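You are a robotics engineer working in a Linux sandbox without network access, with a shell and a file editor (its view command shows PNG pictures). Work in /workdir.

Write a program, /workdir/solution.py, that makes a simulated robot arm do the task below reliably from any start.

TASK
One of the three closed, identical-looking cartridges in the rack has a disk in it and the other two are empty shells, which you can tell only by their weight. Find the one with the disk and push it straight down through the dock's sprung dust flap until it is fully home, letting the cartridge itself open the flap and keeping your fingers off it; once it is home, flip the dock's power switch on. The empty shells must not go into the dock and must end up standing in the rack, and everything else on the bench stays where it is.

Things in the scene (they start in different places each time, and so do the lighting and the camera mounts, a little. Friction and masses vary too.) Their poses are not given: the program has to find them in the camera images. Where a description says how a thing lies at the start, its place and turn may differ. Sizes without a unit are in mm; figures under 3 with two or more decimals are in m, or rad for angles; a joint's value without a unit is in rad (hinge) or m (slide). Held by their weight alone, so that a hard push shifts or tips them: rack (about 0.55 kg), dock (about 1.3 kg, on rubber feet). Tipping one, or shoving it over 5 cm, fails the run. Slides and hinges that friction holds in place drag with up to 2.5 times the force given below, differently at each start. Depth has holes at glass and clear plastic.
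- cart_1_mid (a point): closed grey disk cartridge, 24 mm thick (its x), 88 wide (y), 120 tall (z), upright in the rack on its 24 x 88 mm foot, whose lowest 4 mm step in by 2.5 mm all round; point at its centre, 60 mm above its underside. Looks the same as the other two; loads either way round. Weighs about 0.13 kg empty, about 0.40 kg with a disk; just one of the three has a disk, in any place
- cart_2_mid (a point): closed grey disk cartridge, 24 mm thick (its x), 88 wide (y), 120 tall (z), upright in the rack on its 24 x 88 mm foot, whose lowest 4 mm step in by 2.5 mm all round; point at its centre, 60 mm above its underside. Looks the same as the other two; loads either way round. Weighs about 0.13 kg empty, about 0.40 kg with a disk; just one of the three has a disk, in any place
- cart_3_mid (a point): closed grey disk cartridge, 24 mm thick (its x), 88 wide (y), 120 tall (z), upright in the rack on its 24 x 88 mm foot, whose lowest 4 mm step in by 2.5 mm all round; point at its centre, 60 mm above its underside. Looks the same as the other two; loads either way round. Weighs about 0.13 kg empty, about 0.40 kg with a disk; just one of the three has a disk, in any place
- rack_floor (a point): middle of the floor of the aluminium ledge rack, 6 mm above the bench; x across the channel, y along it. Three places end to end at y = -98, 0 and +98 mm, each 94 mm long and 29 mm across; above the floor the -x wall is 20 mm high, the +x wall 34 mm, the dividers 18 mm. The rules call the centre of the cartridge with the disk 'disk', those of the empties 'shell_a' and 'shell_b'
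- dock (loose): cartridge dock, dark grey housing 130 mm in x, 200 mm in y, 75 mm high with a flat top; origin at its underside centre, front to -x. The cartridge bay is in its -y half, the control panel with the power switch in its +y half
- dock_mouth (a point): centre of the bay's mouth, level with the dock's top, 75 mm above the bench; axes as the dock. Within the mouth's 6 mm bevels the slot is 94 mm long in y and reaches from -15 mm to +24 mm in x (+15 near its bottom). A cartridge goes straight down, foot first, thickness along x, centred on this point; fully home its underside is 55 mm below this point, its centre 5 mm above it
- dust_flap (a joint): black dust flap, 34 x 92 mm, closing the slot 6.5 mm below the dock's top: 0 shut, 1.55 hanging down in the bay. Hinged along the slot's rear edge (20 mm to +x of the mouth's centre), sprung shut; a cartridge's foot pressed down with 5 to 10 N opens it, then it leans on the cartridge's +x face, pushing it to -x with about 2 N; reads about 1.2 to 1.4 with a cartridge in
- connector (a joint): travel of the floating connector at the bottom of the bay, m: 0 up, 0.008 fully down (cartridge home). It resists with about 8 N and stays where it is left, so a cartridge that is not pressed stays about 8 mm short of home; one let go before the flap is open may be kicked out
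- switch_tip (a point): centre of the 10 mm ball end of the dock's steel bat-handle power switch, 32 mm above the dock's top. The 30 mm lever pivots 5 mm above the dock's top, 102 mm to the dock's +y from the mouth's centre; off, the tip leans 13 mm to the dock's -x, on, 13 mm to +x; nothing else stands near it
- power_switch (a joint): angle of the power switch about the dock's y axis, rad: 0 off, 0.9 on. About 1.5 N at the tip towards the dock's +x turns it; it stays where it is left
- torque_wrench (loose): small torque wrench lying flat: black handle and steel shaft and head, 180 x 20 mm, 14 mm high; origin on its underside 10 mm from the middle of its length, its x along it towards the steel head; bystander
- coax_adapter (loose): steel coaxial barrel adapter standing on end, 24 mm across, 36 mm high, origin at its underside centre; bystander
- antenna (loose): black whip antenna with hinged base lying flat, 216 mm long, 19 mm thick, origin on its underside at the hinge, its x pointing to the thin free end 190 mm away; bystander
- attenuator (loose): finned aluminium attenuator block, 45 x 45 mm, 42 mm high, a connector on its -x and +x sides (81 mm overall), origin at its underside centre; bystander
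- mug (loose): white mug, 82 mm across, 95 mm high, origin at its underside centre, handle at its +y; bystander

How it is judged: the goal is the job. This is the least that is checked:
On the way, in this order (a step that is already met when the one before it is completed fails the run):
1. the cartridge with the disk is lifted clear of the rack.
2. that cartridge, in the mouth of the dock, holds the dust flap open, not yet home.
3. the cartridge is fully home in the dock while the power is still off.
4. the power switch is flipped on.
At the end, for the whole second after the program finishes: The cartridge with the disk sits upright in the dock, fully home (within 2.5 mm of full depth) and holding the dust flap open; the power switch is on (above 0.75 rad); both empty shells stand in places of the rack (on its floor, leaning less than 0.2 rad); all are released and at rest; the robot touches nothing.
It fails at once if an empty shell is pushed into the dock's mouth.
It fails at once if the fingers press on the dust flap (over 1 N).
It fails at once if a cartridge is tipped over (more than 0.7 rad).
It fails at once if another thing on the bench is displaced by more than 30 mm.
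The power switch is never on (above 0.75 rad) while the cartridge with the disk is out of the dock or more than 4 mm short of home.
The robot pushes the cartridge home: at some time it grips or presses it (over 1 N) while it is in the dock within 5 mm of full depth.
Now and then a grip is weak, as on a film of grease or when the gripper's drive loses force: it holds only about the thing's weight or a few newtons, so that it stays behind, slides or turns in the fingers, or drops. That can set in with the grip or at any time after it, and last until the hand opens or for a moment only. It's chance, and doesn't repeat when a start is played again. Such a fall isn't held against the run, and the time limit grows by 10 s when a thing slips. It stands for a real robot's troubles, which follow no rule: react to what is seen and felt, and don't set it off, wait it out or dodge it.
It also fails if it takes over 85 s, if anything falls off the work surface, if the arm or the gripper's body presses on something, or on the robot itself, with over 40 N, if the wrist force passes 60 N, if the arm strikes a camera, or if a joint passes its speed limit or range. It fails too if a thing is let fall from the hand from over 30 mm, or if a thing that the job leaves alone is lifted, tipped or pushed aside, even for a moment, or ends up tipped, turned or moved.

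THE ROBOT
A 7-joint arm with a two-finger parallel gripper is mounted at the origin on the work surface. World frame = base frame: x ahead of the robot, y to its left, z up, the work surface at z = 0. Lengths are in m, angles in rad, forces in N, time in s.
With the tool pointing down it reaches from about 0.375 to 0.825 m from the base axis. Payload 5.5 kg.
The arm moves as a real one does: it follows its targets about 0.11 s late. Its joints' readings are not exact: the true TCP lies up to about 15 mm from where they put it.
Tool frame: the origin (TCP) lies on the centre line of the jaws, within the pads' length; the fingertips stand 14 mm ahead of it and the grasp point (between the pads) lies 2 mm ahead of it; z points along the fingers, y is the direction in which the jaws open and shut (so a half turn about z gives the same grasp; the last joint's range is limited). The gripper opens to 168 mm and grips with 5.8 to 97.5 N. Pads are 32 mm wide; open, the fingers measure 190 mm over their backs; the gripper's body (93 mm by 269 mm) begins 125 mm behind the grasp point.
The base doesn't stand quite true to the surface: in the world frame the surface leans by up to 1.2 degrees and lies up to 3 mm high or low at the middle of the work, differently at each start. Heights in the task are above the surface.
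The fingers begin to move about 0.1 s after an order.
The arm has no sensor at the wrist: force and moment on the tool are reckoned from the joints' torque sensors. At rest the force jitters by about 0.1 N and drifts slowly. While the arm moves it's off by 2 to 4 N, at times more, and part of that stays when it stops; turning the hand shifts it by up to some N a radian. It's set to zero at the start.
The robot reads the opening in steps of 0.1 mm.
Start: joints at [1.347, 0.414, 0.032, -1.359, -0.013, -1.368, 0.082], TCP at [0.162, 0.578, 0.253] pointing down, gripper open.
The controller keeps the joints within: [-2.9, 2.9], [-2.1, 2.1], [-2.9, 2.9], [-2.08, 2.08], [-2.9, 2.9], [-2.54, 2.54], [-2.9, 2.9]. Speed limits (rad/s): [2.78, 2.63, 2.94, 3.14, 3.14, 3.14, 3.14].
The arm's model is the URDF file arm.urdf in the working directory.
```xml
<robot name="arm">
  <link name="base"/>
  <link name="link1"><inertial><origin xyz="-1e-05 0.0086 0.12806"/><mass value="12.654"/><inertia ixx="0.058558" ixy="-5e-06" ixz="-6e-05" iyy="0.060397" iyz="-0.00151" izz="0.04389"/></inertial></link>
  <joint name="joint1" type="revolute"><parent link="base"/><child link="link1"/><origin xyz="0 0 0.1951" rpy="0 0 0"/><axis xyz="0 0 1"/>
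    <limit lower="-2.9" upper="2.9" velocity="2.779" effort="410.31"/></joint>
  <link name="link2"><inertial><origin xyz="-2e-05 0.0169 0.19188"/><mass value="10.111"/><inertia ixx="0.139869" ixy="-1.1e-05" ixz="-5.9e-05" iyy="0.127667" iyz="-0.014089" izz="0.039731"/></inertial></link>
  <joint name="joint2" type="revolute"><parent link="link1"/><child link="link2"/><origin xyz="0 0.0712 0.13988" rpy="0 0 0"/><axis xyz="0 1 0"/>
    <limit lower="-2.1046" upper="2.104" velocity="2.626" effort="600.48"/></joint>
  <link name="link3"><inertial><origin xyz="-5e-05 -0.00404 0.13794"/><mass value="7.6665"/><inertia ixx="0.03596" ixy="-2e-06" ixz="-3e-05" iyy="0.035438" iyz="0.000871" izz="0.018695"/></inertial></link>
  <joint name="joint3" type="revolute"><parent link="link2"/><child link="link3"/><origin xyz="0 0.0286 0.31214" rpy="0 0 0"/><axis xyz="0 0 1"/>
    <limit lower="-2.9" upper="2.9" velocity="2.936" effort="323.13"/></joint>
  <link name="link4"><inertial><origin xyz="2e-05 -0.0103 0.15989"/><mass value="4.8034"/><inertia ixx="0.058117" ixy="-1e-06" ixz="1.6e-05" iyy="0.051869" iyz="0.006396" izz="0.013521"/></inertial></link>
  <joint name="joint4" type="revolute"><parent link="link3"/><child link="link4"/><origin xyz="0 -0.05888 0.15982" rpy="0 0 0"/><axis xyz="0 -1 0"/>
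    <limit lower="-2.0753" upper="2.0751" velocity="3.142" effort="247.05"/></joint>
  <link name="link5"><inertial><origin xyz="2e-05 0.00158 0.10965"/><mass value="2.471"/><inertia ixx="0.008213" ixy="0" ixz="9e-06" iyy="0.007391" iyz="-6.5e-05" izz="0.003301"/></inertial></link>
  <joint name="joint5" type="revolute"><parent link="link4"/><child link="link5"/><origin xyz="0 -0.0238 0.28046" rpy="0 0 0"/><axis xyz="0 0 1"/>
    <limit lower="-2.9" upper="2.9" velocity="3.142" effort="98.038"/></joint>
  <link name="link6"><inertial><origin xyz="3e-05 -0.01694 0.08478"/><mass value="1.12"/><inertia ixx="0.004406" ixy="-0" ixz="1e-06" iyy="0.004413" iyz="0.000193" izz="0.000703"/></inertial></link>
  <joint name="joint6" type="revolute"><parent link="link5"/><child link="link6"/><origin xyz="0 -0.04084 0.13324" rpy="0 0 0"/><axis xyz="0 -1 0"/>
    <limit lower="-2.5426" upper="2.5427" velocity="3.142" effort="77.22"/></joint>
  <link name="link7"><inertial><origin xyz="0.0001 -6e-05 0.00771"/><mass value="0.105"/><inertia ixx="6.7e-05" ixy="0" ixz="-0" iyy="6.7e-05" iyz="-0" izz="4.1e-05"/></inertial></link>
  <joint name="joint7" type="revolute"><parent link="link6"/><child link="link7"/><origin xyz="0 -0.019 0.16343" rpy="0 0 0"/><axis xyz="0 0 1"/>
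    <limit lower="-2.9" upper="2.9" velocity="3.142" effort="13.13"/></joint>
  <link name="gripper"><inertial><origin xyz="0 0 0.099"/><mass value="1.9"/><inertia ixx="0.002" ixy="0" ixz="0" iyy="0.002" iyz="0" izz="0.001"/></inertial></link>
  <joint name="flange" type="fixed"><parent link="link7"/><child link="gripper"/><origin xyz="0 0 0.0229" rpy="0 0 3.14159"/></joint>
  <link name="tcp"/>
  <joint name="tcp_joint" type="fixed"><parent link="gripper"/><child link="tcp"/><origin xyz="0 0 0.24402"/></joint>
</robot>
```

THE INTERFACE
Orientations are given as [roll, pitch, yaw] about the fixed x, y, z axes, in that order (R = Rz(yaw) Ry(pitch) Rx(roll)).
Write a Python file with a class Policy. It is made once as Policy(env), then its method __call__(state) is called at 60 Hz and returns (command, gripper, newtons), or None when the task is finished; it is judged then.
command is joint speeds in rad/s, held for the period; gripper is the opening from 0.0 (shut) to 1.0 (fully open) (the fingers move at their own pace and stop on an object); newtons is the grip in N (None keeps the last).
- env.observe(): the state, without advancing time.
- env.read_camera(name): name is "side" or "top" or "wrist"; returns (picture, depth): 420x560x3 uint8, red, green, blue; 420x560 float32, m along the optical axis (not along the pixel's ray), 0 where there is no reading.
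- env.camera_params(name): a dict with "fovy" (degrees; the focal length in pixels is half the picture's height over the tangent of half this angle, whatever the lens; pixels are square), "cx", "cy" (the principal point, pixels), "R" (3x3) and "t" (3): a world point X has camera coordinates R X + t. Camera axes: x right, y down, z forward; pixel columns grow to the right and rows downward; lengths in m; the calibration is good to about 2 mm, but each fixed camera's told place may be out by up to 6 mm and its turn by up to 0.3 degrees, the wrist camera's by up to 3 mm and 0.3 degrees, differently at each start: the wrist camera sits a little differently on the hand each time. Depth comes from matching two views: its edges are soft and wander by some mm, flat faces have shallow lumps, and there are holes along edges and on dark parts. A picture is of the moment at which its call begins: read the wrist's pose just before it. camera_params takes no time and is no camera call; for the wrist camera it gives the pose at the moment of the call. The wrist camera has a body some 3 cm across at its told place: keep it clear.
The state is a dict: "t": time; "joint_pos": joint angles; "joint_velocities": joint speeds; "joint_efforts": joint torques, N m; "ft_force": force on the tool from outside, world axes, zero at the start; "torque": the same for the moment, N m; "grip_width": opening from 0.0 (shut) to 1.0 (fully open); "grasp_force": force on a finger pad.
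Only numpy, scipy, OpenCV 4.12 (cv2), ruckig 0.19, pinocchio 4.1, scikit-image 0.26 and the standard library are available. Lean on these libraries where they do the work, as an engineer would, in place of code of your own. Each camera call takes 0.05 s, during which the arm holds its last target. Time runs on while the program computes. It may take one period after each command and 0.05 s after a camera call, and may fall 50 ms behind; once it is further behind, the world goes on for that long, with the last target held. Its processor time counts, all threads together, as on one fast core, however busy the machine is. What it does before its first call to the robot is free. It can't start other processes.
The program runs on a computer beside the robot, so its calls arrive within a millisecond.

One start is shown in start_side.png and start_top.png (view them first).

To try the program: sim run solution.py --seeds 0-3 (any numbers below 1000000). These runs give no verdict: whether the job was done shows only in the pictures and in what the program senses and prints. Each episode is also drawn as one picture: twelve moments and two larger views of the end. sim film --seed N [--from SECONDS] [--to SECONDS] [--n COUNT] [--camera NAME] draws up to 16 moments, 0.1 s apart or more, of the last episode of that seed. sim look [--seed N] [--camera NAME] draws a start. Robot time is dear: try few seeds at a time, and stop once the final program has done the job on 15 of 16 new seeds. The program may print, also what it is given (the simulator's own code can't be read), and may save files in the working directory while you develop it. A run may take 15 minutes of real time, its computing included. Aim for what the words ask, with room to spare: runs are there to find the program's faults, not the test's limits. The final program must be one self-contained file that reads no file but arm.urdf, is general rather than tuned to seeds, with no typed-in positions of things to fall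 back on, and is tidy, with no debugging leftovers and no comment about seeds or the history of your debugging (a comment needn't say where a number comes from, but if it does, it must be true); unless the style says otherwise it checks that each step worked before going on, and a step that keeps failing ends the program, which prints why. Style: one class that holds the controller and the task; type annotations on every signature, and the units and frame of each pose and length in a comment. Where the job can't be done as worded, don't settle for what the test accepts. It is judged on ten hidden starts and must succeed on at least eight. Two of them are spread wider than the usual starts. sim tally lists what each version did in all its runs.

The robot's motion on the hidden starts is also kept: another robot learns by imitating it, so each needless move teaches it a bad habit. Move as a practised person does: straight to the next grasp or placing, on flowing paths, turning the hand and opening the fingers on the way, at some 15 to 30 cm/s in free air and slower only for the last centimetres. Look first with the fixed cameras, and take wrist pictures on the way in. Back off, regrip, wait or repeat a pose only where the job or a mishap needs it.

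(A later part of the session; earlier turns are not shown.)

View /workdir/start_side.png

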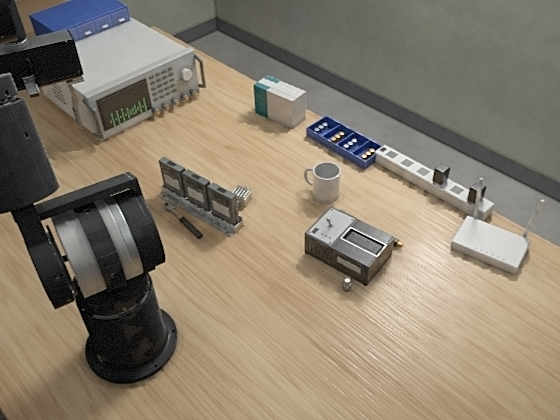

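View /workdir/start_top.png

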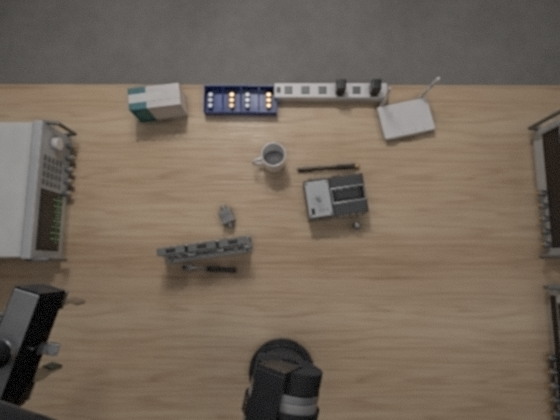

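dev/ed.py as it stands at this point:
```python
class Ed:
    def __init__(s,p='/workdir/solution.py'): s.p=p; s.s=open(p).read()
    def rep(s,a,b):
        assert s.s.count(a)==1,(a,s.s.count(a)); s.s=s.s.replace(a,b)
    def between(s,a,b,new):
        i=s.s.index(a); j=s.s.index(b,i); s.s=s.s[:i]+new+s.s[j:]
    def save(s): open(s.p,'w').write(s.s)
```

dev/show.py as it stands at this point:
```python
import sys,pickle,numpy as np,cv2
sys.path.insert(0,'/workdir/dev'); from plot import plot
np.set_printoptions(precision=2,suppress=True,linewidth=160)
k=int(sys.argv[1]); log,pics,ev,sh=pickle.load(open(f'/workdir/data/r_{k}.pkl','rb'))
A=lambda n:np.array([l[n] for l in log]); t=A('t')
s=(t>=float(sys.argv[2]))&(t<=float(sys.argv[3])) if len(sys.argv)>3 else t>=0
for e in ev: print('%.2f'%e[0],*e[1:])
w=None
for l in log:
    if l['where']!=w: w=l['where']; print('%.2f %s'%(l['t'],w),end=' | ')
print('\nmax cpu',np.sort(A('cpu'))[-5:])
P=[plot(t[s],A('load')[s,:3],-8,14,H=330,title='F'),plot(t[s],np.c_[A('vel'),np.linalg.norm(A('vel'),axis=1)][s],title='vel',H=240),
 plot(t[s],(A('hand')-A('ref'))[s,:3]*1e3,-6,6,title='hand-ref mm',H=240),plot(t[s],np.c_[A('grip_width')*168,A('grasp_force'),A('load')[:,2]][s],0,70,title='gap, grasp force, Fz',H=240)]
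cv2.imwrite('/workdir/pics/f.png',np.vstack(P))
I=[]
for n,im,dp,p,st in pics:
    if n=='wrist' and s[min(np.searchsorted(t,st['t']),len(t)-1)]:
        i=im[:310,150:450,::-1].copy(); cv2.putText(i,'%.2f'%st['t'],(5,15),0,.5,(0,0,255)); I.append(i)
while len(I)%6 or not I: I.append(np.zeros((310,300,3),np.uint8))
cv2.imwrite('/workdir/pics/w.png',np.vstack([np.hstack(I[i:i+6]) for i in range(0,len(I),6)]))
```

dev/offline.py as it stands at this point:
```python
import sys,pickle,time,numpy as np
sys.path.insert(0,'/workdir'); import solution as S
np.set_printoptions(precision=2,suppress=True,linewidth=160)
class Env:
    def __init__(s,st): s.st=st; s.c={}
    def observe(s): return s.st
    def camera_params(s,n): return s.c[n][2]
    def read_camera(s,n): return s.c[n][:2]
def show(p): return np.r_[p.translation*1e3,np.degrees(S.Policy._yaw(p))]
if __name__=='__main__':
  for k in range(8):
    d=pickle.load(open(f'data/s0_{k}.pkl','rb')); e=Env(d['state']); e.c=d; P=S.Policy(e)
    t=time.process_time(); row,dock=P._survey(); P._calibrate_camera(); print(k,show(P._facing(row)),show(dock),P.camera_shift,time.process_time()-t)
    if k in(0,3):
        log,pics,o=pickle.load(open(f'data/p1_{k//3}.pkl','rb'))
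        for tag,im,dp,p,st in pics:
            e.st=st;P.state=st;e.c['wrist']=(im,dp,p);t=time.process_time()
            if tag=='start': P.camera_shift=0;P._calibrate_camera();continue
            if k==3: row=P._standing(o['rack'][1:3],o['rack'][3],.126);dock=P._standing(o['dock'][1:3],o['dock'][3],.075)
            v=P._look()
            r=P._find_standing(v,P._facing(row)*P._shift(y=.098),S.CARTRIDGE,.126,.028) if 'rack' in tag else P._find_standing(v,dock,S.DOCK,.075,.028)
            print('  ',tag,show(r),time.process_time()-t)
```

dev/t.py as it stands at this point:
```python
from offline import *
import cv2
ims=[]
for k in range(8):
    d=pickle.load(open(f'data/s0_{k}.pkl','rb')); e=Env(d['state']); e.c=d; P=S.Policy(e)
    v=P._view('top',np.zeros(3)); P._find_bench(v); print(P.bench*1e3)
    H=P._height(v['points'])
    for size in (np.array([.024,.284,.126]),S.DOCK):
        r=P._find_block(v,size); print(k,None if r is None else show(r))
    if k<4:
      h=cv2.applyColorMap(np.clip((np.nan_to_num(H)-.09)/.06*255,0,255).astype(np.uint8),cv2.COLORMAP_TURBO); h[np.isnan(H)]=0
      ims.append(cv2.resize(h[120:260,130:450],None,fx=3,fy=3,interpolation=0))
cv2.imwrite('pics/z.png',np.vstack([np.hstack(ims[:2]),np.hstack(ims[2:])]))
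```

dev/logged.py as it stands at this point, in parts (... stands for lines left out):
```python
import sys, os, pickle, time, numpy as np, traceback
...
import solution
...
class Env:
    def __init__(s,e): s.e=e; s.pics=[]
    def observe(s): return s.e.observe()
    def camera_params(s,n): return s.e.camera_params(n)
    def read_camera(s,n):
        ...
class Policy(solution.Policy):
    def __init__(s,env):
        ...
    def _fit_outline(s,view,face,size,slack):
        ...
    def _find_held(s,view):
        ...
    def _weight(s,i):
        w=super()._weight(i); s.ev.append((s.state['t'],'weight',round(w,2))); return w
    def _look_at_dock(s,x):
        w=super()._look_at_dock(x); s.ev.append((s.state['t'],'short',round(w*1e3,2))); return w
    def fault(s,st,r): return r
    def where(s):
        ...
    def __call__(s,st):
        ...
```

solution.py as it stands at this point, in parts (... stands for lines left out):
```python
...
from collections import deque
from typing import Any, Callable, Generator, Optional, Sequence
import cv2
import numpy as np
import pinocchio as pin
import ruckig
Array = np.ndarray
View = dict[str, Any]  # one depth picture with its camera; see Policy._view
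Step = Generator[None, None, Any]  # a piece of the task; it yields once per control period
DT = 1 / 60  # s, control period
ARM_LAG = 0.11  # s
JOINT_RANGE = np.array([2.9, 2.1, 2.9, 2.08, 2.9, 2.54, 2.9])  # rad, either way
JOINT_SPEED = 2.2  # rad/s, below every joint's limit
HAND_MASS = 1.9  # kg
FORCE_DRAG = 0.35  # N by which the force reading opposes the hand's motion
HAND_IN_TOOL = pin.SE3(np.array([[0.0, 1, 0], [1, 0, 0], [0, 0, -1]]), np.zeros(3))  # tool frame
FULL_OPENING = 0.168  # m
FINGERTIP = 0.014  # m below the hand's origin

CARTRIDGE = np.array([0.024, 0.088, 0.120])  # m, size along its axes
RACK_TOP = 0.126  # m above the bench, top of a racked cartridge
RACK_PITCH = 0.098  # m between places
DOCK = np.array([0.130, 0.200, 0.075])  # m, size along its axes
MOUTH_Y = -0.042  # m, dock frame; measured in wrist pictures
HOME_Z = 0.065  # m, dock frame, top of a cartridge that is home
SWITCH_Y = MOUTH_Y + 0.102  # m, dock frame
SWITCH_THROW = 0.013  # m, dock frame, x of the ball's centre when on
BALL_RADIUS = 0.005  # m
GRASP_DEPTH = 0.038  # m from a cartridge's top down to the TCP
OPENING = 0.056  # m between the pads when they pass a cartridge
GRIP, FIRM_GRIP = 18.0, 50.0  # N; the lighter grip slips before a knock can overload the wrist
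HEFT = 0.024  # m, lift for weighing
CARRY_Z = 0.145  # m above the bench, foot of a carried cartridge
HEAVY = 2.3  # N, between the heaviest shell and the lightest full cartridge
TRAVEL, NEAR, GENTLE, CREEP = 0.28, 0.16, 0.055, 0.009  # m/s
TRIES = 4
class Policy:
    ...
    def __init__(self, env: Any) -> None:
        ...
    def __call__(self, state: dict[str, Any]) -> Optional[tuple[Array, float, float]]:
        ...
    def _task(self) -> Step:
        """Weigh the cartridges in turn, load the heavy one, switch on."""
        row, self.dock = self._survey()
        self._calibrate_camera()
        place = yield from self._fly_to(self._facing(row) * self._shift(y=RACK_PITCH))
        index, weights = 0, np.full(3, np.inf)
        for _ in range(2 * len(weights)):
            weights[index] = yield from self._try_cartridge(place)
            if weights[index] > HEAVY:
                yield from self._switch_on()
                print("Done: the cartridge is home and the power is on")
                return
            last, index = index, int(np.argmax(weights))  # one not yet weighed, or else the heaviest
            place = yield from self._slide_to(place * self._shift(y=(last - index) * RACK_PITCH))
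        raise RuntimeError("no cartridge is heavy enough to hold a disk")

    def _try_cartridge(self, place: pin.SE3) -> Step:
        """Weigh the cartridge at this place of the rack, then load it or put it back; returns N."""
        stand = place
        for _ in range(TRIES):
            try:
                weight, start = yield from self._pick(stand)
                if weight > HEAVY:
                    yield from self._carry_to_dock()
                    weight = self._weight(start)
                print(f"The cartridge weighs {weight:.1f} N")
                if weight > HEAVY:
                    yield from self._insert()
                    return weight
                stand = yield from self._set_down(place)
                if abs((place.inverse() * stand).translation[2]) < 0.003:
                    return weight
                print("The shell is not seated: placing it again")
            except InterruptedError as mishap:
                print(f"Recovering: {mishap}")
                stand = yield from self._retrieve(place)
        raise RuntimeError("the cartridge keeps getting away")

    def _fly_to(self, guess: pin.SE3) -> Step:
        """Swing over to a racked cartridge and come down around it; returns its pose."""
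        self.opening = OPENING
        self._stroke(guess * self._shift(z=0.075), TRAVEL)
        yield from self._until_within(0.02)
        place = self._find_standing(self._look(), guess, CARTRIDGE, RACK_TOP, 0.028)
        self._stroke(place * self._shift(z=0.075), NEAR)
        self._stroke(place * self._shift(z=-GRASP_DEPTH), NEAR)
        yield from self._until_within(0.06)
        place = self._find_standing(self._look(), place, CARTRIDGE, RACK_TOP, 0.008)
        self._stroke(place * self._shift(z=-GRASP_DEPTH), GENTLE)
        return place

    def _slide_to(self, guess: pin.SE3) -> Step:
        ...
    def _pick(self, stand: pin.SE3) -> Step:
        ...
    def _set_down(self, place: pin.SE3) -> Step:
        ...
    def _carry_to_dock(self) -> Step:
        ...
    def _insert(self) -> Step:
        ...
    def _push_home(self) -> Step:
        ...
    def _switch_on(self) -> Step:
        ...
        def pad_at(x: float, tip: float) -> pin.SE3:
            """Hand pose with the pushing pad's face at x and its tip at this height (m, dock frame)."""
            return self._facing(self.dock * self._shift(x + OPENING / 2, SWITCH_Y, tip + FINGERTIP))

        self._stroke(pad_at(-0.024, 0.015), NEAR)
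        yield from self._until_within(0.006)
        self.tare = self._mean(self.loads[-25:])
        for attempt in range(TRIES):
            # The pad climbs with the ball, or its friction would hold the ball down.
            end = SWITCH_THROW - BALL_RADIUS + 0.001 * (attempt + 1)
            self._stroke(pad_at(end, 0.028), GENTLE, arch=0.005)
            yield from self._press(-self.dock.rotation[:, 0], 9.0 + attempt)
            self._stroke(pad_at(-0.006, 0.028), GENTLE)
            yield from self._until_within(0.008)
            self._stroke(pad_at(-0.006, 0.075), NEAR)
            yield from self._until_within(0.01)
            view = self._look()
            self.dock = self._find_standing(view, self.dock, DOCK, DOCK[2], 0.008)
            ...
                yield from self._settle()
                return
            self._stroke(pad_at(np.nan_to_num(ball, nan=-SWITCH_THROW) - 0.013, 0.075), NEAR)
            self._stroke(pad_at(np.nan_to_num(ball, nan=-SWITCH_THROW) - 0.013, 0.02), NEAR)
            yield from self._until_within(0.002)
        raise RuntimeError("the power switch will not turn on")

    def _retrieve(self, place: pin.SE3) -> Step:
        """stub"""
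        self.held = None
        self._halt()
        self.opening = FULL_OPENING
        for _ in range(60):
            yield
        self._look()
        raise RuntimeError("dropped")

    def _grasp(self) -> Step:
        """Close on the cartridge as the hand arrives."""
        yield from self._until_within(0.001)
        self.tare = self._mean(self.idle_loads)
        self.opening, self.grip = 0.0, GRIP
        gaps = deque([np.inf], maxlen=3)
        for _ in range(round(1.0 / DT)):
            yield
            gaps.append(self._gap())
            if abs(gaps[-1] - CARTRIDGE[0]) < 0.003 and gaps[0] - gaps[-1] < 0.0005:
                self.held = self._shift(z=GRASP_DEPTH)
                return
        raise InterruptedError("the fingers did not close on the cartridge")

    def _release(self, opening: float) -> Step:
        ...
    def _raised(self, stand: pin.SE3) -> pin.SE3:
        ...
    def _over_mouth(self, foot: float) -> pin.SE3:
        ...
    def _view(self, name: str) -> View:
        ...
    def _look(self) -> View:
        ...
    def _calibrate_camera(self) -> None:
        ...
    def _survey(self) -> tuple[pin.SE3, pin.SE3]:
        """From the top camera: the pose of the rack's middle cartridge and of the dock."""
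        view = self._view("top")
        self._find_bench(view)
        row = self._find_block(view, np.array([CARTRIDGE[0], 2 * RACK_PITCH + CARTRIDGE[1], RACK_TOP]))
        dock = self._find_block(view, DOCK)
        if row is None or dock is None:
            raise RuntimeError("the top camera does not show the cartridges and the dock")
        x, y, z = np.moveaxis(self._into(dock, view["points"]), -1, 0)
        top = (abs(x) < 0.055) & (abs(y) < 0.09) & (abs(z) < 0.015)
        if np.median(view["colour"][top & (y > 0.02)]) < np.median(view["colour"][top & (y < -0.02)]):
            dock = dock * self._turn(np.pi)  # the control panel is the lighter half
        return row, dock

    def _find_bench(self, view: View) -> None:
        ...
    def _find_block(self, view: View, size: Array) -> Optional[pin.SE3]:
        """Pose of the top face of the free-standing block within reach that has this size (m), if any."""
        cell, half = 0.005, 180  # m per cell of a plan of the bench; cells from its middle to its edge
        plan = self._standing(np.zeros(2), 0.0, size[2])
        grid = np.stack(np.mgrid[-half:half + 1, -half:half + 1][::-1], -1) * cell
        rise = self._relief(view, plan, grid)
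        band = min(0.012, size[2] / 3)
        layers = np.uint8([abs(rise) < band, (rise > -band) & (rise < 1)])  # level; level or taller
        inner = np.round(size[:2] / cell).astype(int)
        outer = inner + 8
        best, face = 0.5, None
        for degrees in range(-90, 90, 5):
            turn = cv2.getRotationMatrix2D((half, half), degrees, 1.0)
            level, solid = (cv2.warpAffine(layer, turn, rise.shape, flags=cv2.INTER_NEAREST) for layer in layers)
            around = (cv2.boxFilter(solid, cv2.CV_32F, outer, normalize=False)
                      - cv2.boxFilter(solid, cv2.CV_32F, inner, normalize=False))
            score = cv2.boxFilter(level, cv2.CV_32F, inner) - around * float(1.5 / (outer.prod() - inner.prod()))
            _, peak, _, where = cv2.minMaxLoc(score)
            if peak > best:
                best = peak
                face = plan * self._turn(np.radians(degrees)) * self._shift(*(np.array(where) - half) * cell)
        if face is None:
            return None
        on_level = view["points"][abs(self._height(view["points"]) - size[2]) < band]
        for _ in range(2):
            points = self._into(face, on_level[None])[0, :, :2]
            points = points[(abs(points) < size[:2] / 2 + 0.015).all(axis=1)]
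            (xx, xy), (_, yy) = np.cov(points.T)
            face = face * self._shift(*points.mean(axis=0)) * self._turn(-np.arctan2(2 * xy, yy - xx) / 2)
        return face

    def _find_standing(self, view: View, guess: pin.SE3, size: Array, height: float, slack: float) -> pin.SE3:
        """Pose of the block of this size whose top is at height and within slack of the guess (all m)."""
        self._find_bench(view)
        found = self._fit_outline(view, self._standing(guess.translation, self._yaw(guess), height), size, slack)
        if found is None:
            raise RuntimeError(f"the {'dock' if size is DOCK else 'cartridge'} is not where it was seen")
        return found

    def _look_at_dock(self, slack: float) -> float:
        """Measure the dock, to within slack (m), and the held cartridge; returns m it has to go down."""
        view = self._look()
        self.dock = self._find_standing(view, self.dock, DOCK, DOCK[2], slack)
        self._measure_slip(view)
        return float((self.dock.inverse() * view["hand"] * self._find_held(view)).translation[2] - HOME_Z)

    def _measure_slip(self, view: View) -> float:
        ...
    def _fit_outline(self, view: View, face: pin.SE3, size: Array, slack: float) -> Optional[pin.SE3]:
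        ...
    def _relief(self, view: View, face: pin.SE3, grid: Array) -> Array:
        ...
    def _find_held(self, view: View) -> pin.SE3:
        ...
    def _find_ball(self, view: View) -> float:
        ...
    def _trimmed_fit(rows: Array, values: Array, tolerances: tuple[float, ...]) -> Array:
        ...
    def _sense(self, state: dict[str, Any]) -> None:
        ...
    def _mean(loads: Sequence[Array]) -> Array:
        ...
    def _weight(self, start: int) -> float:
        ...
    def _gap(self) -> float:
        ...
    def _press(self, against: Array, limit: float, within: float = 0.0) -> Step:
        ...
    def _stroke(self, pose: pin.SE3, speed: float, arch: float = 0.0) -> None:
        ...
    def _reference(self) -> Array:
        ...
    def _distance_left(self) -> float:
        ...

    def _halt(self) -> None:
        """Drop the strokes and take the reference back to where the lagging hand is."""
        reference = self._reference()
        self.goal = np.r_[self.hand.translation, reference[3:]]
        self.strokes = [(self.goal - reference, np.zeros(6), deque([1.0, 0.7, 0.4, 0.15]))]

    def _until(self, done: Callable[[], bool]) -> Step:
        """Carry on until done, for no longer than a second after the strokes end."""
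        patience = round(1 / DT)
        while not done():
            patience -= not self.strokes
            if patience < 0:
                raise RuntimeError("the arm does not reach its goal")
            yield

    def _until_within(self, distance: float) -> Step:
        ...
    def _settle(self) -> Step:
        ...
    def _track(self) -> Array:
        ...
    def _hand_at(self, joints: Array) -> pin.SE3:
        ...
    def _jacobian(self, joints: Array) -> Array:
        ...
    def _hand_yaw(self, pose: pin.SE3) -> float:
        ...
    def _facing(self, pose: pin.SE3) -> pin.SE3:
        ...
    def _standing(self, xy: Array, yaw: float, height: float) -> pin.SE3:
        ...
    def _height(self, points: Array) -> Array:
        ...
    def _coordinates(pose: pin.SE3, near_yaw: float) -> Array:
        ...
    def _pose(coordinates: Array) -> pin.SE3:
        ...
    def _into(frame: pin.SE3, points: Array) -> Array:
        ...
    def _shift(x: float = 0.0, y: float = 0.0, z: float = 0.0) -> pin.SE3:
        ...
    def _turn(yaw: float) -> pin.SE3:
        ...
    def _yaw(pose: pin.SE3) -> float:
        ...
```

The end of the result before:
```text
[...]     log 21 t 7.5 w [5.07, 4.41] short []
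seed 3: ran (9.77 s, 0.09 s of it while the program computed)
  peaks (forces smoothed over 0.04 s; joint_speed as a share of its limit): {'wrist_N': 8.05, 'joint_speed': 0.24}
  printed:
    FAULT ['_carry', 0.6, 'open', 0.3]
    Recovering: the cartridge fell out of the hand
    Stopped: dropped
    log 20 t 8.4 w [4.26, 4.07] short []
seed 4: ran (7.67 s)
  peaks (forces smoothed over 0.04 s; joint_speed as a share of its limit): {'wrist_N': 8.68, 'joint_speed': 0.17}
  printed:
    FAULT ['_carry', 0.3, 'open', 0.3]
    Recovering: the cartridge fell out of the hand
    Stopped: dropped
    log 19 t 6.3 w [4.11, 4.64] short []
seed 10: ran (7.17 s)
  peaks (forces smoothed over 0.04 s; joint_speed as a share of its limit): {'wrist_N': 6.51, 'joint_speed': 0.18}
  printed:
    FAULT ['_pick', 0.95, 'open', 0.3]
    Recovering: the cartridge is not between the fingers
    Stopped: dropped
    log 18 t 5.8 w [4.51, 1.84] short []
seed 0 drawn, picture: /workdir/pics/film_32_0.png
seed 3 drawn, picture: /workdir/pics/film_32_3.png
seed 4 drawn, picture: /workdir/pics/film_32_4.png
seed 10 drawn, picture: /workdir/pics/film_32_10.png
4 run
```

```bash
cd /workdir; python3 - <<'E'
import cv2,numpy as np
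I=[cv2.imread(f'pics/film_32_{k}.png')[675:] for k in (0,3,4,10)]
cv2.imwrite('pics/z.png',np.vstack([np.hstack(I[:2]),np.hstack(I[2:])]))
E
```

View /workdir/pics/z.png

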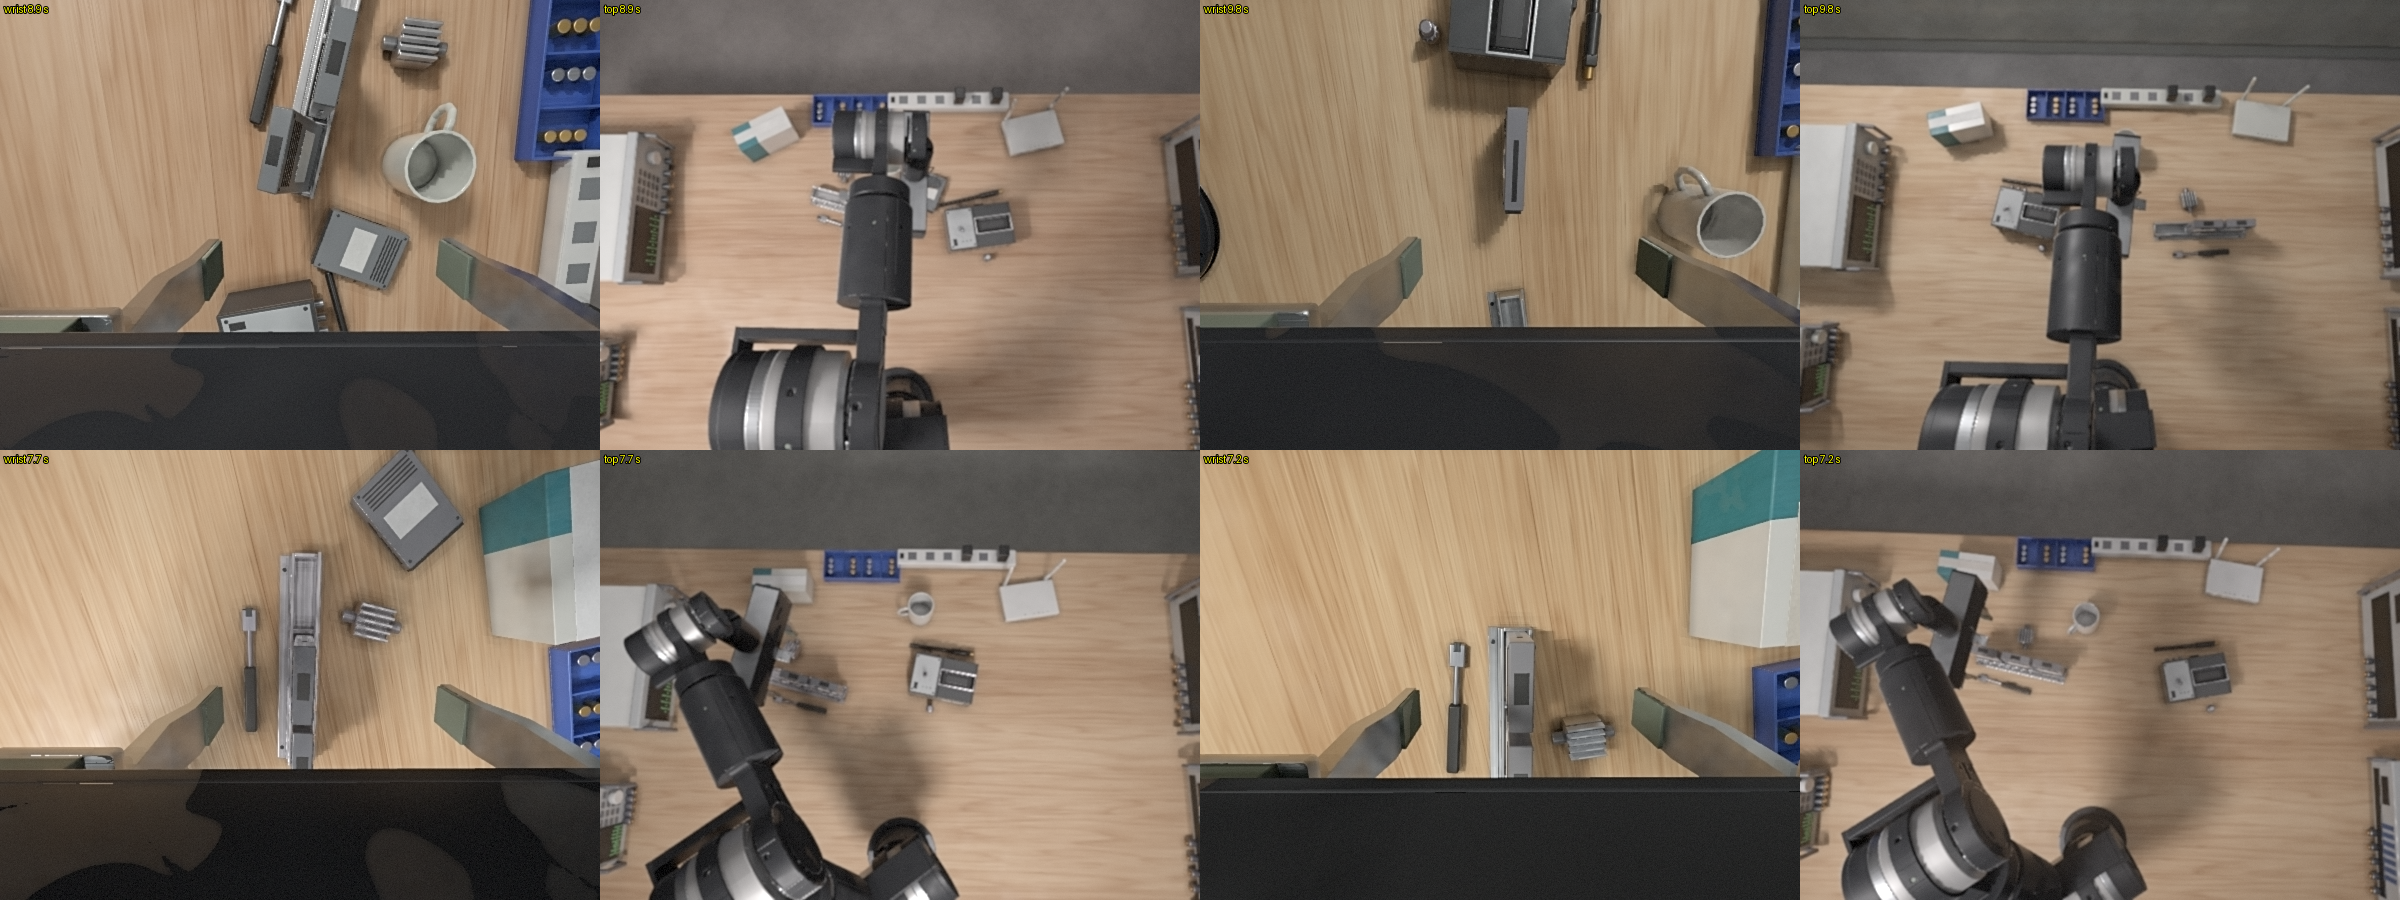

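```bash
cd /workdir; PYTHONPATH=dev python3 - <<'E'
from ed import Ed
e=Ed()
e.between("    def _retrieve(","    def _grasp(",'''    def _retrieve(self, others: list[pin.SE3]) -> Step:
        """Find the dropped cartridge, which is not at the other places, and get the fingers around it."""
        self.held, self.opening = None, OPENING
        lost = self.hand.translation
        self._brake()
        self._stroke(self._standing(lost, self.goal[5], 0.28), NEAR)
        yield from self._settle()
        view = self._look()
        self._find_bench(view)
        for place in others:
            view["points"][(abs(self._into(place, view["points"])) < [0.025, 0.051, 0.02]).all(axis=-1)] = np.nan
        for support in (DOCK[2] - 0.004, 0.003):  # m: on the dock or its flap; on the bench or in the rack
            stand = self._find_block(view, CARTRIDGE + [0, 0, support])
            if stand is not None:
                return (yield from self._fly_to(self._facing(stand)))
        raise RuntimeError("the dropped cartridge is not standing upright anywhere below the hand")

''')
e.rep('''        place = self._find_standing(self._look(), guess, CARTRIDGE, RACK_TOP, 0.028)
''','''        place = self._find_standing(self._look(), guess, CARTRIDGE, 0.028)
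''')
e.rep('"""Swing over to a racked cartridge','"""Swing over to a standing cartridge')
e.s=e.s.replace("CARTRIDGE, RACK_TOP, 0.0","CARTRIDGE, 0.0").replace("DOCK, DOCK[2], ","DOCK, ")
e.between("    def _find_standing(","    def _look_at_dock(",'''    def _find_standing(self, view: View, guess: pin.SE3, size: Array, slack: float) -> pin.SE3:
        """Pose of the top face of the block of this size (m) that stands within slack (m) of the guess."""
        height = self.heights ...
''')
e.rep('''        height = self.heights ...
''','''        self._find_bench(view)
        face = self._standing(guess.translation, self._yaw(guess), size[2])
        found = self._fit_outline(view, face, size, slack)
        if found is None:
            raise RuntimeError(f"the {'dock' if size is DOCK else 'cartridge'} is not where it was seen")
        return found

''')
e.rep("def _fly_to(self, guess: pin.SE3)","def _fly_to(self, guess: pin.SE3, size: Array)")
e.rep('''come down around it; returns its pose."""''','''come down around it; returns its pose.

        size (m) is the cartridge's, with the height of its top above the bench.
        """''')
e.rep("self._look(), guess, CARTRIDGE, 0.028","self._look(), guess, size, 0.028")
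e.rep("self._look(), place, CARTRIDGE, 0.008","self._look(), place, size, 0.008")
e.rep("self._look(), guess, CARTRIDGE, 0.014","self._look(), guess, RACKED, 0.014")
e.rep("RACK_TOP = 0.126  # m above the bench, top of a racked cartridge","RACKED = CARTRIDGE + [0, 0, 0.006]  # m, the same with the rack's floor under it")
e.rep("np.array([CARTRIDGE[0], 2 * RACK_PITCH + CARTRIDGE[1], RACK_TOP])","RACKED + [0, 2 * RACK_PITCH, 0]")
e.rep("self._shift(y=RACK_PITCH))\n","self._shift(y=RACK_PITCH), RACKED)\n")
e.rep("self._fly_to(self._facing(stand)))","self._fly_to(self._facing(stand), size))")
e.rep('''            if stand is not None:
''','''            if stand is not None:
                size = np.r_[CARTRIDGE[:2], self._height(stand.translation)]
''')
e.rep("self._try_cartridge(place)\n","self._try_cartridge(place, index)\n")
e.rep("def _try_cartridge(self, place: pin.SE3)","def _try_cartridge(self, place: pin.SE3, index: int)")
e.rep("stand = yield from self._retrieve(place)","""others = [place * self._shift(y=(index - k) * RACK_PITCH) for k in range(3) if k != index]
                stand = yield from self._retrieve(others)""")
e.rep('''            points = self._into(face, on_level[None])[0, :, :2]
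            points = points[(abs(points) < size[:2] / 2 + 0.015).all(axis=1)]
            (xx, xy), (_, yy) = np.cov(points.T)
            face = face * self._shift(*points.mean(axis=0)) * self._turn(-np.arctan2(2 * xy, yy - xx) / 2)
''','''            points = self._into(face, on_level[None])[0]
            points = points[(abs(points[:, :2]) < size[:2] / 2 + 0.015).all(axis=1)]
            (xx, xy), (_, yy) = np.cov(points[:, :2].T)
            centre = self._shift(*points[:, :2].mean(axis=0), np.median(points[:, 2]))
            face = face * centre * self._turn(-np.arctan2(2 * xy, yy - xx) / 2)
''')
e.rep("    def _until(self",'''    def _brake(self) -> None:
        """Drop the strokes and bring the hand smoothly to rest."""
        periods = 18
        shift = np.r_[self.velocity * periods * DT / 2, np.zeros(3)]
        self.goal = self._reference() + shift
        self.strokes = [(shift, np.zeros(6), deque(np.linspace(1, 0, periods, endpoint=False) ** 2))]

    def _until(self''')
e.save()
E
sim run dev/logged.py --seeds 16-27 | grep -v -e drawn -e weighs
```

```text
seed 16: ran (15.47 s)
  peaks (forces smoothed over 0.04 s; joint_speed as a share of its limit): {'wrist_N': 23.07, 'joint_speed': 0.23}
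  printed:
    The switch's ball is at +11.3 mm
    Done: the cartridge is home and the power is on
    log 22 t 14.2 w [3.42, 4.6, 4.3] short [0.47]
seed 17: ran (16.86 s, 0.07 s of it while the program computed)
  peaks (forces smoothed over 0.04 s; joint_speed as a share of its limit): {'wrist_N': 24.92, 'joint_speed': 0.23}
  printed:
    The switch's ball is at +11.7 mm
    Done: the cartridge is home and the power is on
    log 23 t 15.6 w [1.52, 4.82, 4.53, 4.35] short [0.09]
seed 18: ran (20.61 s, 0.06 s of it while the program computed)
  peaks (forces smoothed over 0.04 s; joint_speed as a share of its limit): {'wrist_N': 20.45, 'joint_speed': 0.19}
  printed:
    The switch's ball is at +12.8 mm
    Done: the cartridge is home and the power is on
    log 25 t 19.3 w [1.48, 0.82, 4.18, 4.05, 3.97] short [0.8]
seed 19: ran (18.68 s)
  peaks (forces smoothed over 0.04 s; joint_speed as a share of its limit): {'wrist_N': 28.88, 'joint_speed': 0.2}
  printed:
    The switch's ball is at +12.5 mm
    Done: the cartridge is home and the power is on
    log 24 t 17.4 w [1.45, 4.32, 4.33, 3.96] short [0.03]
seed 20: ran (18.28 s, 0.05 s of it while the program computed)
  peaks (forces smoothed over 0.04 s; joint_speed as a share of its limit): {'wrist_N': 25.49, 'joint_speed': 0.27}
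  printed:
    The switch's ball is at +11.7 mm
    Done: the cartridge is home and the power is on
    log 26 t 16.9 w [0.94, 3.44, 3.88, 3.54] short [0.74]
seed 21: ran (16.27 s)
  peaks (forces smoothed over 0.04 s; joint_speed as a share of its limit): {'wrist_N': 23.07, 'joint_speed': 0.2}
  printed:
    The switch's ball is at +11.9 mm
    Done: the cartridge is home and the power is on
    log 27 t 15.0 w [1.76, 4.68, 4.41, 4.15] short [0.47]
seed 22: ran (17.25 s)
  peaks (forces smoothed over 0.04 s; joint_speed as a share of its limit): {'wrist_N': 25.86, 'joint_speed': 0.23}
  printed:
    The switch's ball is at +11.7 mm
    Done: the cartridge is home and the power is on
    log 29 t 15.9 w [1.33, 5.0, 4.61, 4.44] short [0.76]
seed 23: ran (14.42 s, 0.05 s of it while the program computed)
  peaks (forces smoothed over 0.04 s; joint_speed as a share of its limit): {'wrist_N': 14.17, 'joint_speed': 0.18}
  printed:
    The switch's ball is at +12.3 mm
    Done: the cartridge is home and the power is on
    log 28 t 13.1 w [3.96, 4.49, 4.42] short [0.38]
seed 24: ran (21.42 s)
  peaks (forces smoothed over 0.04 s; joint_speed as a share of its limit): {'wrist_N': 27.48, 'joint_speed': 0.26}
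  printed:
    The switch's ball is at +12.1 mm
    Done: the cartridge is home and the power is on
    log 31 t 20.1 w [1.39, 1.21, 3.99, 3.98, 4.18] short [0.23]
seed 25: ran (19.75 s, 0.07 s of it while the program computed)
  peaks (forces smoothed over 0.04 s; joint_speed as a share of its limit): {'wrist_N': 22.05, 'joint_speed': 0.23}
  printed:
    The switch's ball is at +12.5 mm
    Done: the cartridge is home and the power is on
    log 30 t 18.4 w [1.77, 0.63, 3.45, 3.99, 3.66] short [0.22]
seed 26: ran (20.67 s, 0.05 s of it while the program computed)
  peaks (forces smoothed over 0.04 s; joint_speed as a share of its limit): {'wrist_N': 23.86, 'joint_speed': 0.25}
  printed:
    The cartridge slipped by 20 mm: gripping it again
    The switch's ball is at +12.9 mm
    Done: the cartridge is home and the power is on
    log 33 t 19.3 w [1.86, 1.43, 0.91, 4.98, 4.6, 4.18] short [0.9]
seed 27: ran (17.9 s)
  peaks (forces smoothed over 0.04 s; joint_speed as a share of its limit): {'wrist_N': 22.34, 'joint_speed': 0.22}
  printed:
    The switch's ball is at +12.3 mm
    Done: the cartridge is home and the power is on
    log 32 t 16.6 w [0.42, 4.0, 4.19, 4.02] short [0.05]
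12 run
```

```bash
cd /workdir; python3 dev/show.py 33 3 15; python3 - <<'E'
import pickle,numpy as np,glob
for k in list(range(0,18))+list(range(22,34)):
    log,pics,ev,sh=pickle.load(open(f'/workdir/data/r_{k}.pkl','rb'))
    g=np.array([l['grasp_force'] for l in log]);w=np.array([l['grip_width'] for l in log])*168;o=np.array([l['opening'] for l in log]);t=np.array([l['t'] for l in log])
    from scipy.ndimage import binary_erosion
    s=binary_erosion((o==0)&(w<25),iterations=4)&(g<6)
    if s.any(): print(k,t[s].min(),t[s].max(),g[s].mean())
E
```

View /workdir/pics/f.png

```text
2.12 fit 0.024 [  0.03 -14.62] 0.07294477479528051
2.70 fit 0.024 [0.28 0.25] 0.6682787319593295
4.08 weight 1.86
4.08 held [ 0.    0.5  39.02 -0.25]
4.93 held [ 0.    0.   38.87 -0.04]
5.75 fit 0.024 [-1.39  2.15] -0.5487758368238121
6.87 weight 1.43
6.87 held [ 0.    0.5  37.94  0.01]
7.72 held [ 0.    0.5  37.77 -0.01]
8.52 fit 0.024 [-0.79  2.14] -0.20851656087625298
9.58 weight 0.91
9.58 held [ 0.   -1.5  16.95 -0.22]
10.10 held [ 0.   -1.   14.17 -0.12]
11.45 weight 4.98
11.45 held [ 0.    0.   38.93 -0.11]
12.17 weight 4.6
12.17 held [ 0.   -0.5  38.94 -0.12]
13.32 fit 0.13 [-2.04 -4.77] -1.4886414166548838
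13.32 held [ 0.   -0.5  38.94 -0.16]
13.32 held [ 0.   -0.5  38.94 -0.16]
13.32 short 126.97
14.03 weight 4.18
14.03 fit 0.13 [-0.33  0.89] 0.0521710007527433
14.03 held [ 0.   -0.5  38.91 -0.17]
14.03 held [ 0.   -0.5  38.91 -0.17]
14.03 short 84.98
16.12 fit 0.13 [0.54 0.75] -0.06668868093622975
16.12 held [ 0.   -0.5  38.98 -0.12]
16.12 held [ 0.   -0.5  38.98 -0.12]
16.12 short 0.9
18.97 fit 0.13 [ 0.39 -2.16] -0.06416236580158949
0.00 _fly_to/_until_within/_until | 2.70 _try_cartridge/_pick/_grasp/_until_within/_until | 3.22 _try_cartridge/_pick/_grasp/_until | 3.50 _try_cartridge/_pick/_until | 4.08 _try_cartridge/_set_down/_press | 4.77 _try_cartridge/_set_down/_release/_until | 4.93 _slide_to/_until_within/_until | 5.75 _try_cartridge/_pick/_grasp/_until_within/_until | 6.00 _try_cartridge/_pick/_grasp/_until | 6.28 _try_cartridge/_pick/_until | 6.87 _try_cartridge/_set_down/_press | 7.55 _try_cartridge/_set_down/_release/_until | 7.72 _slide_to/_until_within/_until | 8.52 _try_cartridge/_pick/_grasp/_until_within/_until | 8.70 _try_cartridge/_pick/_grasp/_until | 8.98 _try_cartridge/_pick/_until | 9.58 _try_cartridge/_pick/_set_down/_press | 9.93 _try_cartridge/_pick/_set_down/_release/_until | 10.10 _try_cartridge/_pick/_grasp/_until_within/_until | 10.60 _try_cartridge/_pick/_grasp/_until | 10.88 _try_cartridge/_pick/_until | 11.45 _try_cartridge/_pick/_until_within/_until | 12.17 _try_cartridge/_carry_to_dock/_until_within/_until | 14.03 _try_cartridge/_insert/_push_home/_press | 16.12 _try_cartridge/_insert/_release/_until | 16.33 _switch_on/_until_within/_until | 17.18 _switch_on/_press | 18.23 _switch_on/_until_within/_until | 18.97 _switch_on/_settle/_until | 19.32  | 
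max cpu [0.02 0.02 0.02 0.03 0.11]
7 4.45 4.55 3.789293739412512
12 4.65 4.75 3.535767479666642
```

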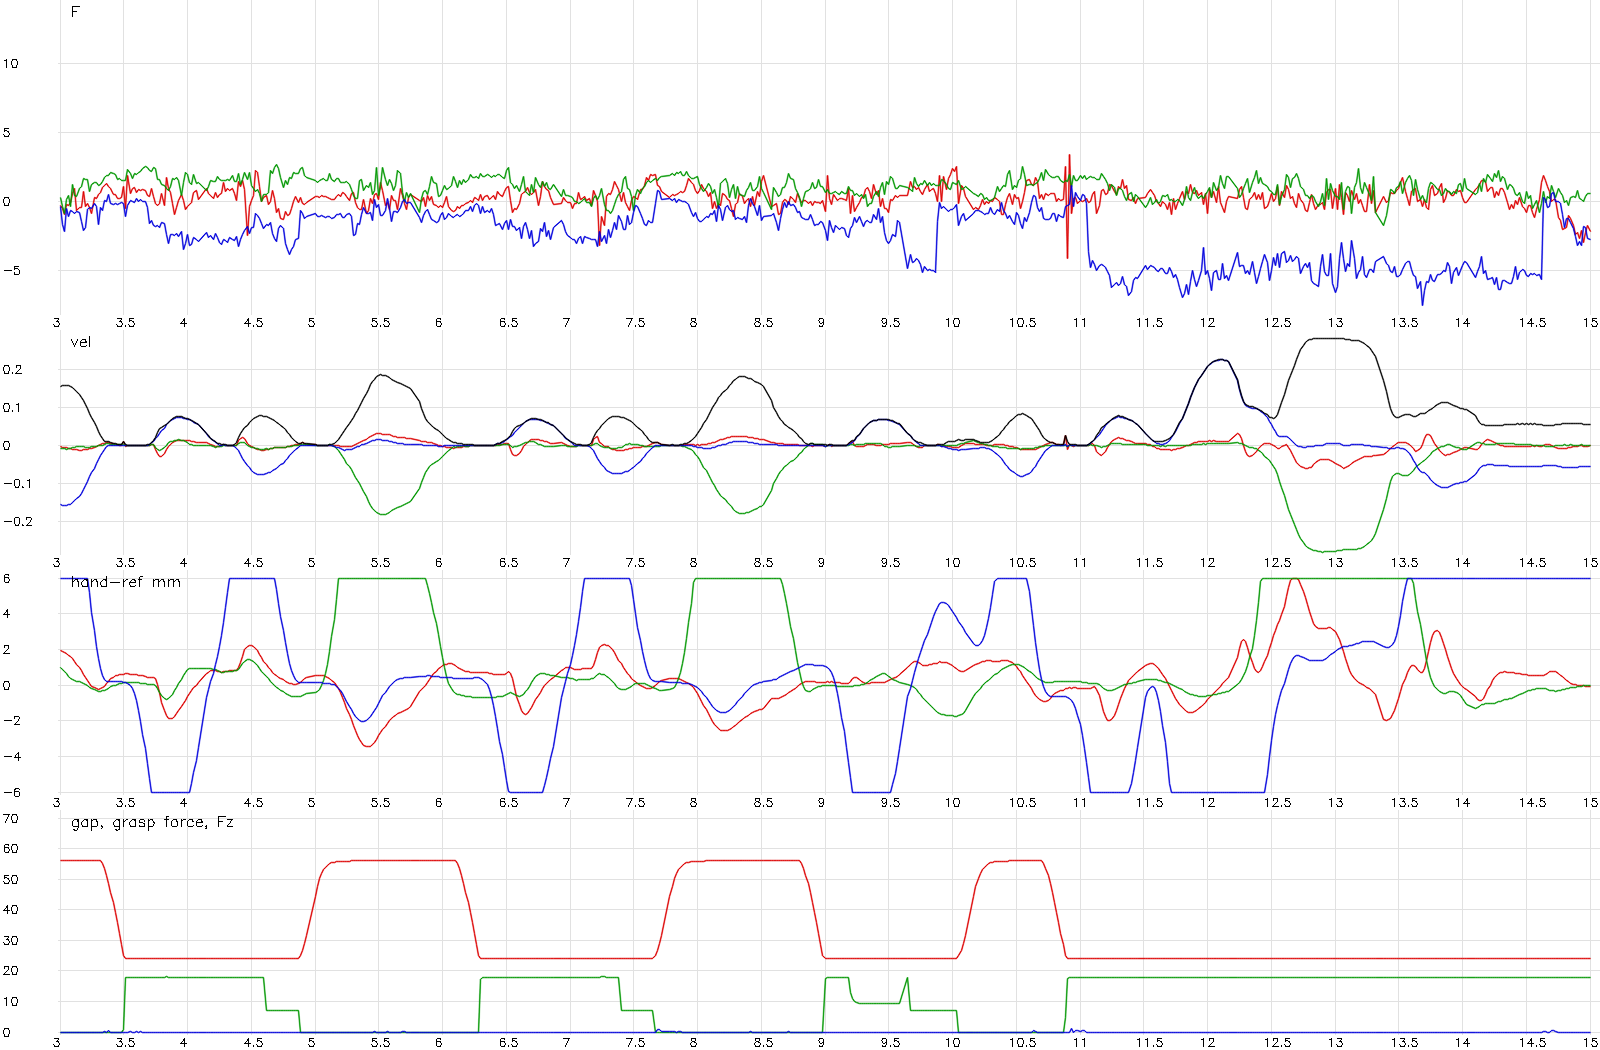

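```bash
cd /workdir; cat > dev/t.py <<'E'
from offline import *
import cv2
for k in list(range(2,18))+list(range(22,34)):
    log,pics,ev,sh=pickle.load(open(f'data/r_{k}.pkl','rb'))
    n,im,dp,p,st=pics[0]; e=Env(st); e.c['top']=(im,dp,p); P=S.Policy(e)
    row,dock=P._survey(); v=P._view('top')
    x,y,z=np.moveaxis(P._into(dock,v['points']),-1,0); top=(abs(x)<.055)&(abs(y)<.09)&(abs(z)<.015)
    a,b=np.median(im[top&(y>.02)]),np.median(im[top&(y<-.02)])
    x,y,z=np.moveaxis(P._into(row,v['points']),-1,0); s=(abs(y)<.125)&(z>-.055)&(z<-.02)&(abs(x)>.03)&(abs(x)<.3)
    # runner-up: blank out the winners
    for f,sz in((row,(.03,.16)),(dock,(.08,.115))):
        q=P._into(f,v['points']); v['points'][(abs(q[...,0])<sz[0])&(abs(q[...,1])<sz[1])]=np.nan
    r2=P._find_block(v,S.RACKED+[0,.196,0]);d2=P._find_block(v,S.DOCK)
    print(k,show(row),show(dock),'bright',a,b,'tall thing at %.0f'%(abs(x[s]).min()*1e3 if s.any() else 999),r2 is not None,d2 is not None,'maxq',np.abs([l['joint_pos'] for l in log]).max(0)[[3,5,6]])
log,pics,ev,sh=pickle.load(open(f'data/r_12.pkl','rb'))
print([(round(l['t'],2),round(l['grip_width']*168,1),round(l['grasp_force'],1)) for l in log if 4.2<l['t']<4.9])
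E
python3 dev/t.py; sim tally
```

```text
2 [525.43 324.01 122.63 -13.58] [ 533.02 -125.32   74.13   -9.54] bright 160.0 83.0 tall thing at 254 False False maxq [1.64 1.46 1.69]
3 [ 523.1  -304.01  121.4     3.27] [555.32 247.49  73.42 -12.17] bright 151.0 75.0 tall thing at 999 False False maxq [1.68 1.37 2.02]
4 [614.37 130.11 130.51 -14.93] [ 533.8  -250.54   75.87    7.33] bright 159.0 76.0 tall thing at 110 False False maxq [1.63 1.42 2.2 ]
5 [579.82 176.54 129.29 -13.63] [ 464.64 -274.77   70.98  -14.24] bright 124.0 52.0 tall thing at 196 False False maxq [1.73 1.37 1.97]
6 [ 623.71 -169.95  123.83   -9.12] [569.35 296.61  80.61   9.34] bright 152.0 79.0 tall thing at 999 False False maxq [1.65 1.37 1.54]
7 [ 428.8  -173.23  119.38   -7.47] [598.82 238.59  76.38 -16.51] bright 145.0 67.0 tall thing at 999 False False maxq [1.92 1.37 1.9 ]
8 [477.49 185.48 127.78  -3.77] [ 577.67 -121.3    76.81   -5.29] bright 139.0 77.0 tall thing at 265 True False maxq [1.85 1.37 1.74]
9 [506.84 178.21 124.42   8.96] [ 457.47 -264.86   75.95   -2.91] bright 143.0 69.0 tall thing at 999 False False maxq [1.77 1.37 2.11]
10 [558.11 243.91 119.55 -11.6 ] [ 520.28 -315.39   63.38    9.91] bright 122.0 60.0 tall thing at 999 False False maxq [1.6  1.41 2.33]
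11 [446.79 120.38 123.4  -15.56] [ 397.43 -293.01   76.28  -11.35] bright 163.0 80.0 tall thing at 999 False False maxq [1.91 1.37 2.1 ]
12 [ 428.8  -173.23  119.38   -7.47] [598.82 238.59  76.38 -16.51] bright 145.0 67.0 tall thing at 999 False False maxq [1.92 1.37 2.09]
13 [ 451.62 -291.17  126.42    8.43] [633.76 209.11  69.96  14.14] bright 162.0 75.0 tall thing at 999 False False maxq [1.86 1.4  2.42]
14 [ 486.34 -292.33  128.54   -8.2 ] [540.06 365.02  80.98 -15.09] bright 152.0 96.0 tall thing at 999 True False maxq [1.71 1.37 2.  ]
15 [ 609.28 -241.47  128.51  -10.08] [553.57 294.53  75.4  -13.27] bright 148.0 77.5 tall thing at 287 False False maxq [1.64 1.42 1.89]
16 [ 468.77 -101.04  127.48   12.18] [543.45 227.33  74.68   8.1 ] bright 137.0 65.0 tall thing at 243 False False maxq [1.94 1.37 2.  ]
17 [471.05 192.31 127.88 -14.92] [ 432.37 -207.03   71.76   -3.7 ] bright 160.0 100.0 tall thing at 240 False False maxq [1.93 1.37 2.06]
22 [ 462.67 -283.38  126.49   -5.07] [533.59 270.3   70.17  12.28] bright 141.0 66.0 tall thing at 999 False False maxq [1.79 1.37 1.86]
23 [484.71  91.27 126.37  -4.75] [ 382.41 -274.42   70.39    3.06] bright 145.0 71.0 tall thing at 232 False False maxq [1.93 1.37 2.36]
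24 [ 549.8  -285.93  116.48  -13.8 ] [418.14 289.35  72.47   1.48] bright 123.0 62.0 tall thing at 999 False False maxq [1.95 1.37 1.84]
25 [ 671.86 -107.2   123.58  -13.7 ] [558.35 259.57  75.24   3.12] bright 115.0 54.0 tall thing at 278 False False maxq [1.62 1.39 1.63]
26 [ 446.72 -256.49  133.25    0.78] [476.   305.57  73.8   16.65] bright 140.0 65.0 tall thing at 999 False False maxq [1.89 1.37 2.12]
27 [450.78 156.33 134.12 -12.76] [ 575.36 -105.94   83.45  -12.12] bright 144.0 69.0 tall thing at 999 False False maxq [1.88 1.37 1.6 ]
28 [507.09 163.51 128.35 -12.38] [ 643.44 -169.86   82.9   -11.62] bright 162.0 100.0 tall thing at 256 False False maxq [1.58 1.39 1.69]
29 [ 549.71 -153.55  127.19    5.13] [472.1  207.32  76.33  10.07] bright 151.0 77.0 tall thing at 174 False False maxq [1.83 1.37 1.93]
30 [457.03 258.62 117.23  -4.17] [ 433.6  -350.43   71.88    8.83] bright 146.0 82.0 tall thing at 999 False False maxq [1.85 1.37 2.45]
31 [ 467.48 -261.5   111.91    0.58] [449.23 284.98  71.34 -12.59] bright 148.0 78.0 tall thing at 999 False False maxq [1.89 1.37 2.28]
32 [ 516.65 -208.3   125.52   -5.35] [575.44 250.54  80.45  -7.29] bright 143.0 69.0 tall thing at 999 False False maxq [1.74 1.37 1.9 ]
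33 [523.84 138.99 116.7    6.72] [ 513.62 -159.61   67.97   -9.02] bright 156.0 80.0 tall thing at 162 True False maxq [1.71 1.37 1.76]
[(4.22, 56.0, 0.0), (4.23, 55.2, 0.0), (4.25, 53.5, 0.0), (4.27, 51.3, 0.0), (4.28, 48.6, 0.0), (4.3, 45.6, 0.0), (4.32, 42.4, 0.0), (4.33, 39.2, 0.0), (4.35, 35.7, 0.0), (4.37, 32.2, 0.0), (4.38, 28.7, 0.0), (4.4, 25.1, 0.0), (4.42, 23.9, 17.3), (4.43, 23.9, 18.0), (4.45, 23.9, 18.0), (4.47, 23.9, 18.0), (4.48, 23.9, 18.0), (4.5, 23.9, 18.0), (4.52, 23.9, 18.0), (4.53, 23.9, 18.0), (4.55, 23.9, 18.0), (4.57, 23.9, 18.0), (4.58, 23.9, 18.0), (4.6, 23.9, 18.0), (4.62, 23.9, 13.6), (4.63, 24.1, 7.7), (4.65, 24.1, 4.8), (4.67, 24.1, 3.8), (4.68, 24.1, 3.4), (4.7, 24.1, 3.3), (4.72, 24.1, 3.2), (4.73, 24.1, 3.1), (4.75, 24.1, 3.1), (4.77, 23.9, 18.0), (4.78, 23.9, 18.0), (4.8, 23.9, 18.0), (4.82, 23.9, 18.0), (4.83, 23.9, 18.0), (4.85, 23.9, 18.0), (4.87, 23.9, 18.0), (4.88, 23.9, 18.0)]
version 1, dev/probe0.py: 8 runs, on seeds 0-7; peak wrist force 0 N, highest fall 0 mm, largest shift of a thing to be left alone 0 mm
version 2, dev/probe1.py: 2 runs, on seeds 0-1; peak wrist force 3 N, highest fall 0 mm, largest shift of a thing to be left alone 0 mm
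version 3, dev/logged.py: 10 runs, on seeds 0-8; peak wrist force 44 N, highest fall 0 mm, largest shift of a thing to be left alone 0 mm
version 4, dev/logged.py: 20 runs, on seeds 5,9-27; peak wrist force 38 N, highest fall 0 mm, largest shift of a thing to be left alone 0 mm
version 5, dev/fault.py: 4 runs, on seeds 0,3-4,10; peak wrist force 9 N, highest fall 106 mm, largest shift of a thing to be left alone 0 mm
The program as it stands hasn't run.
```

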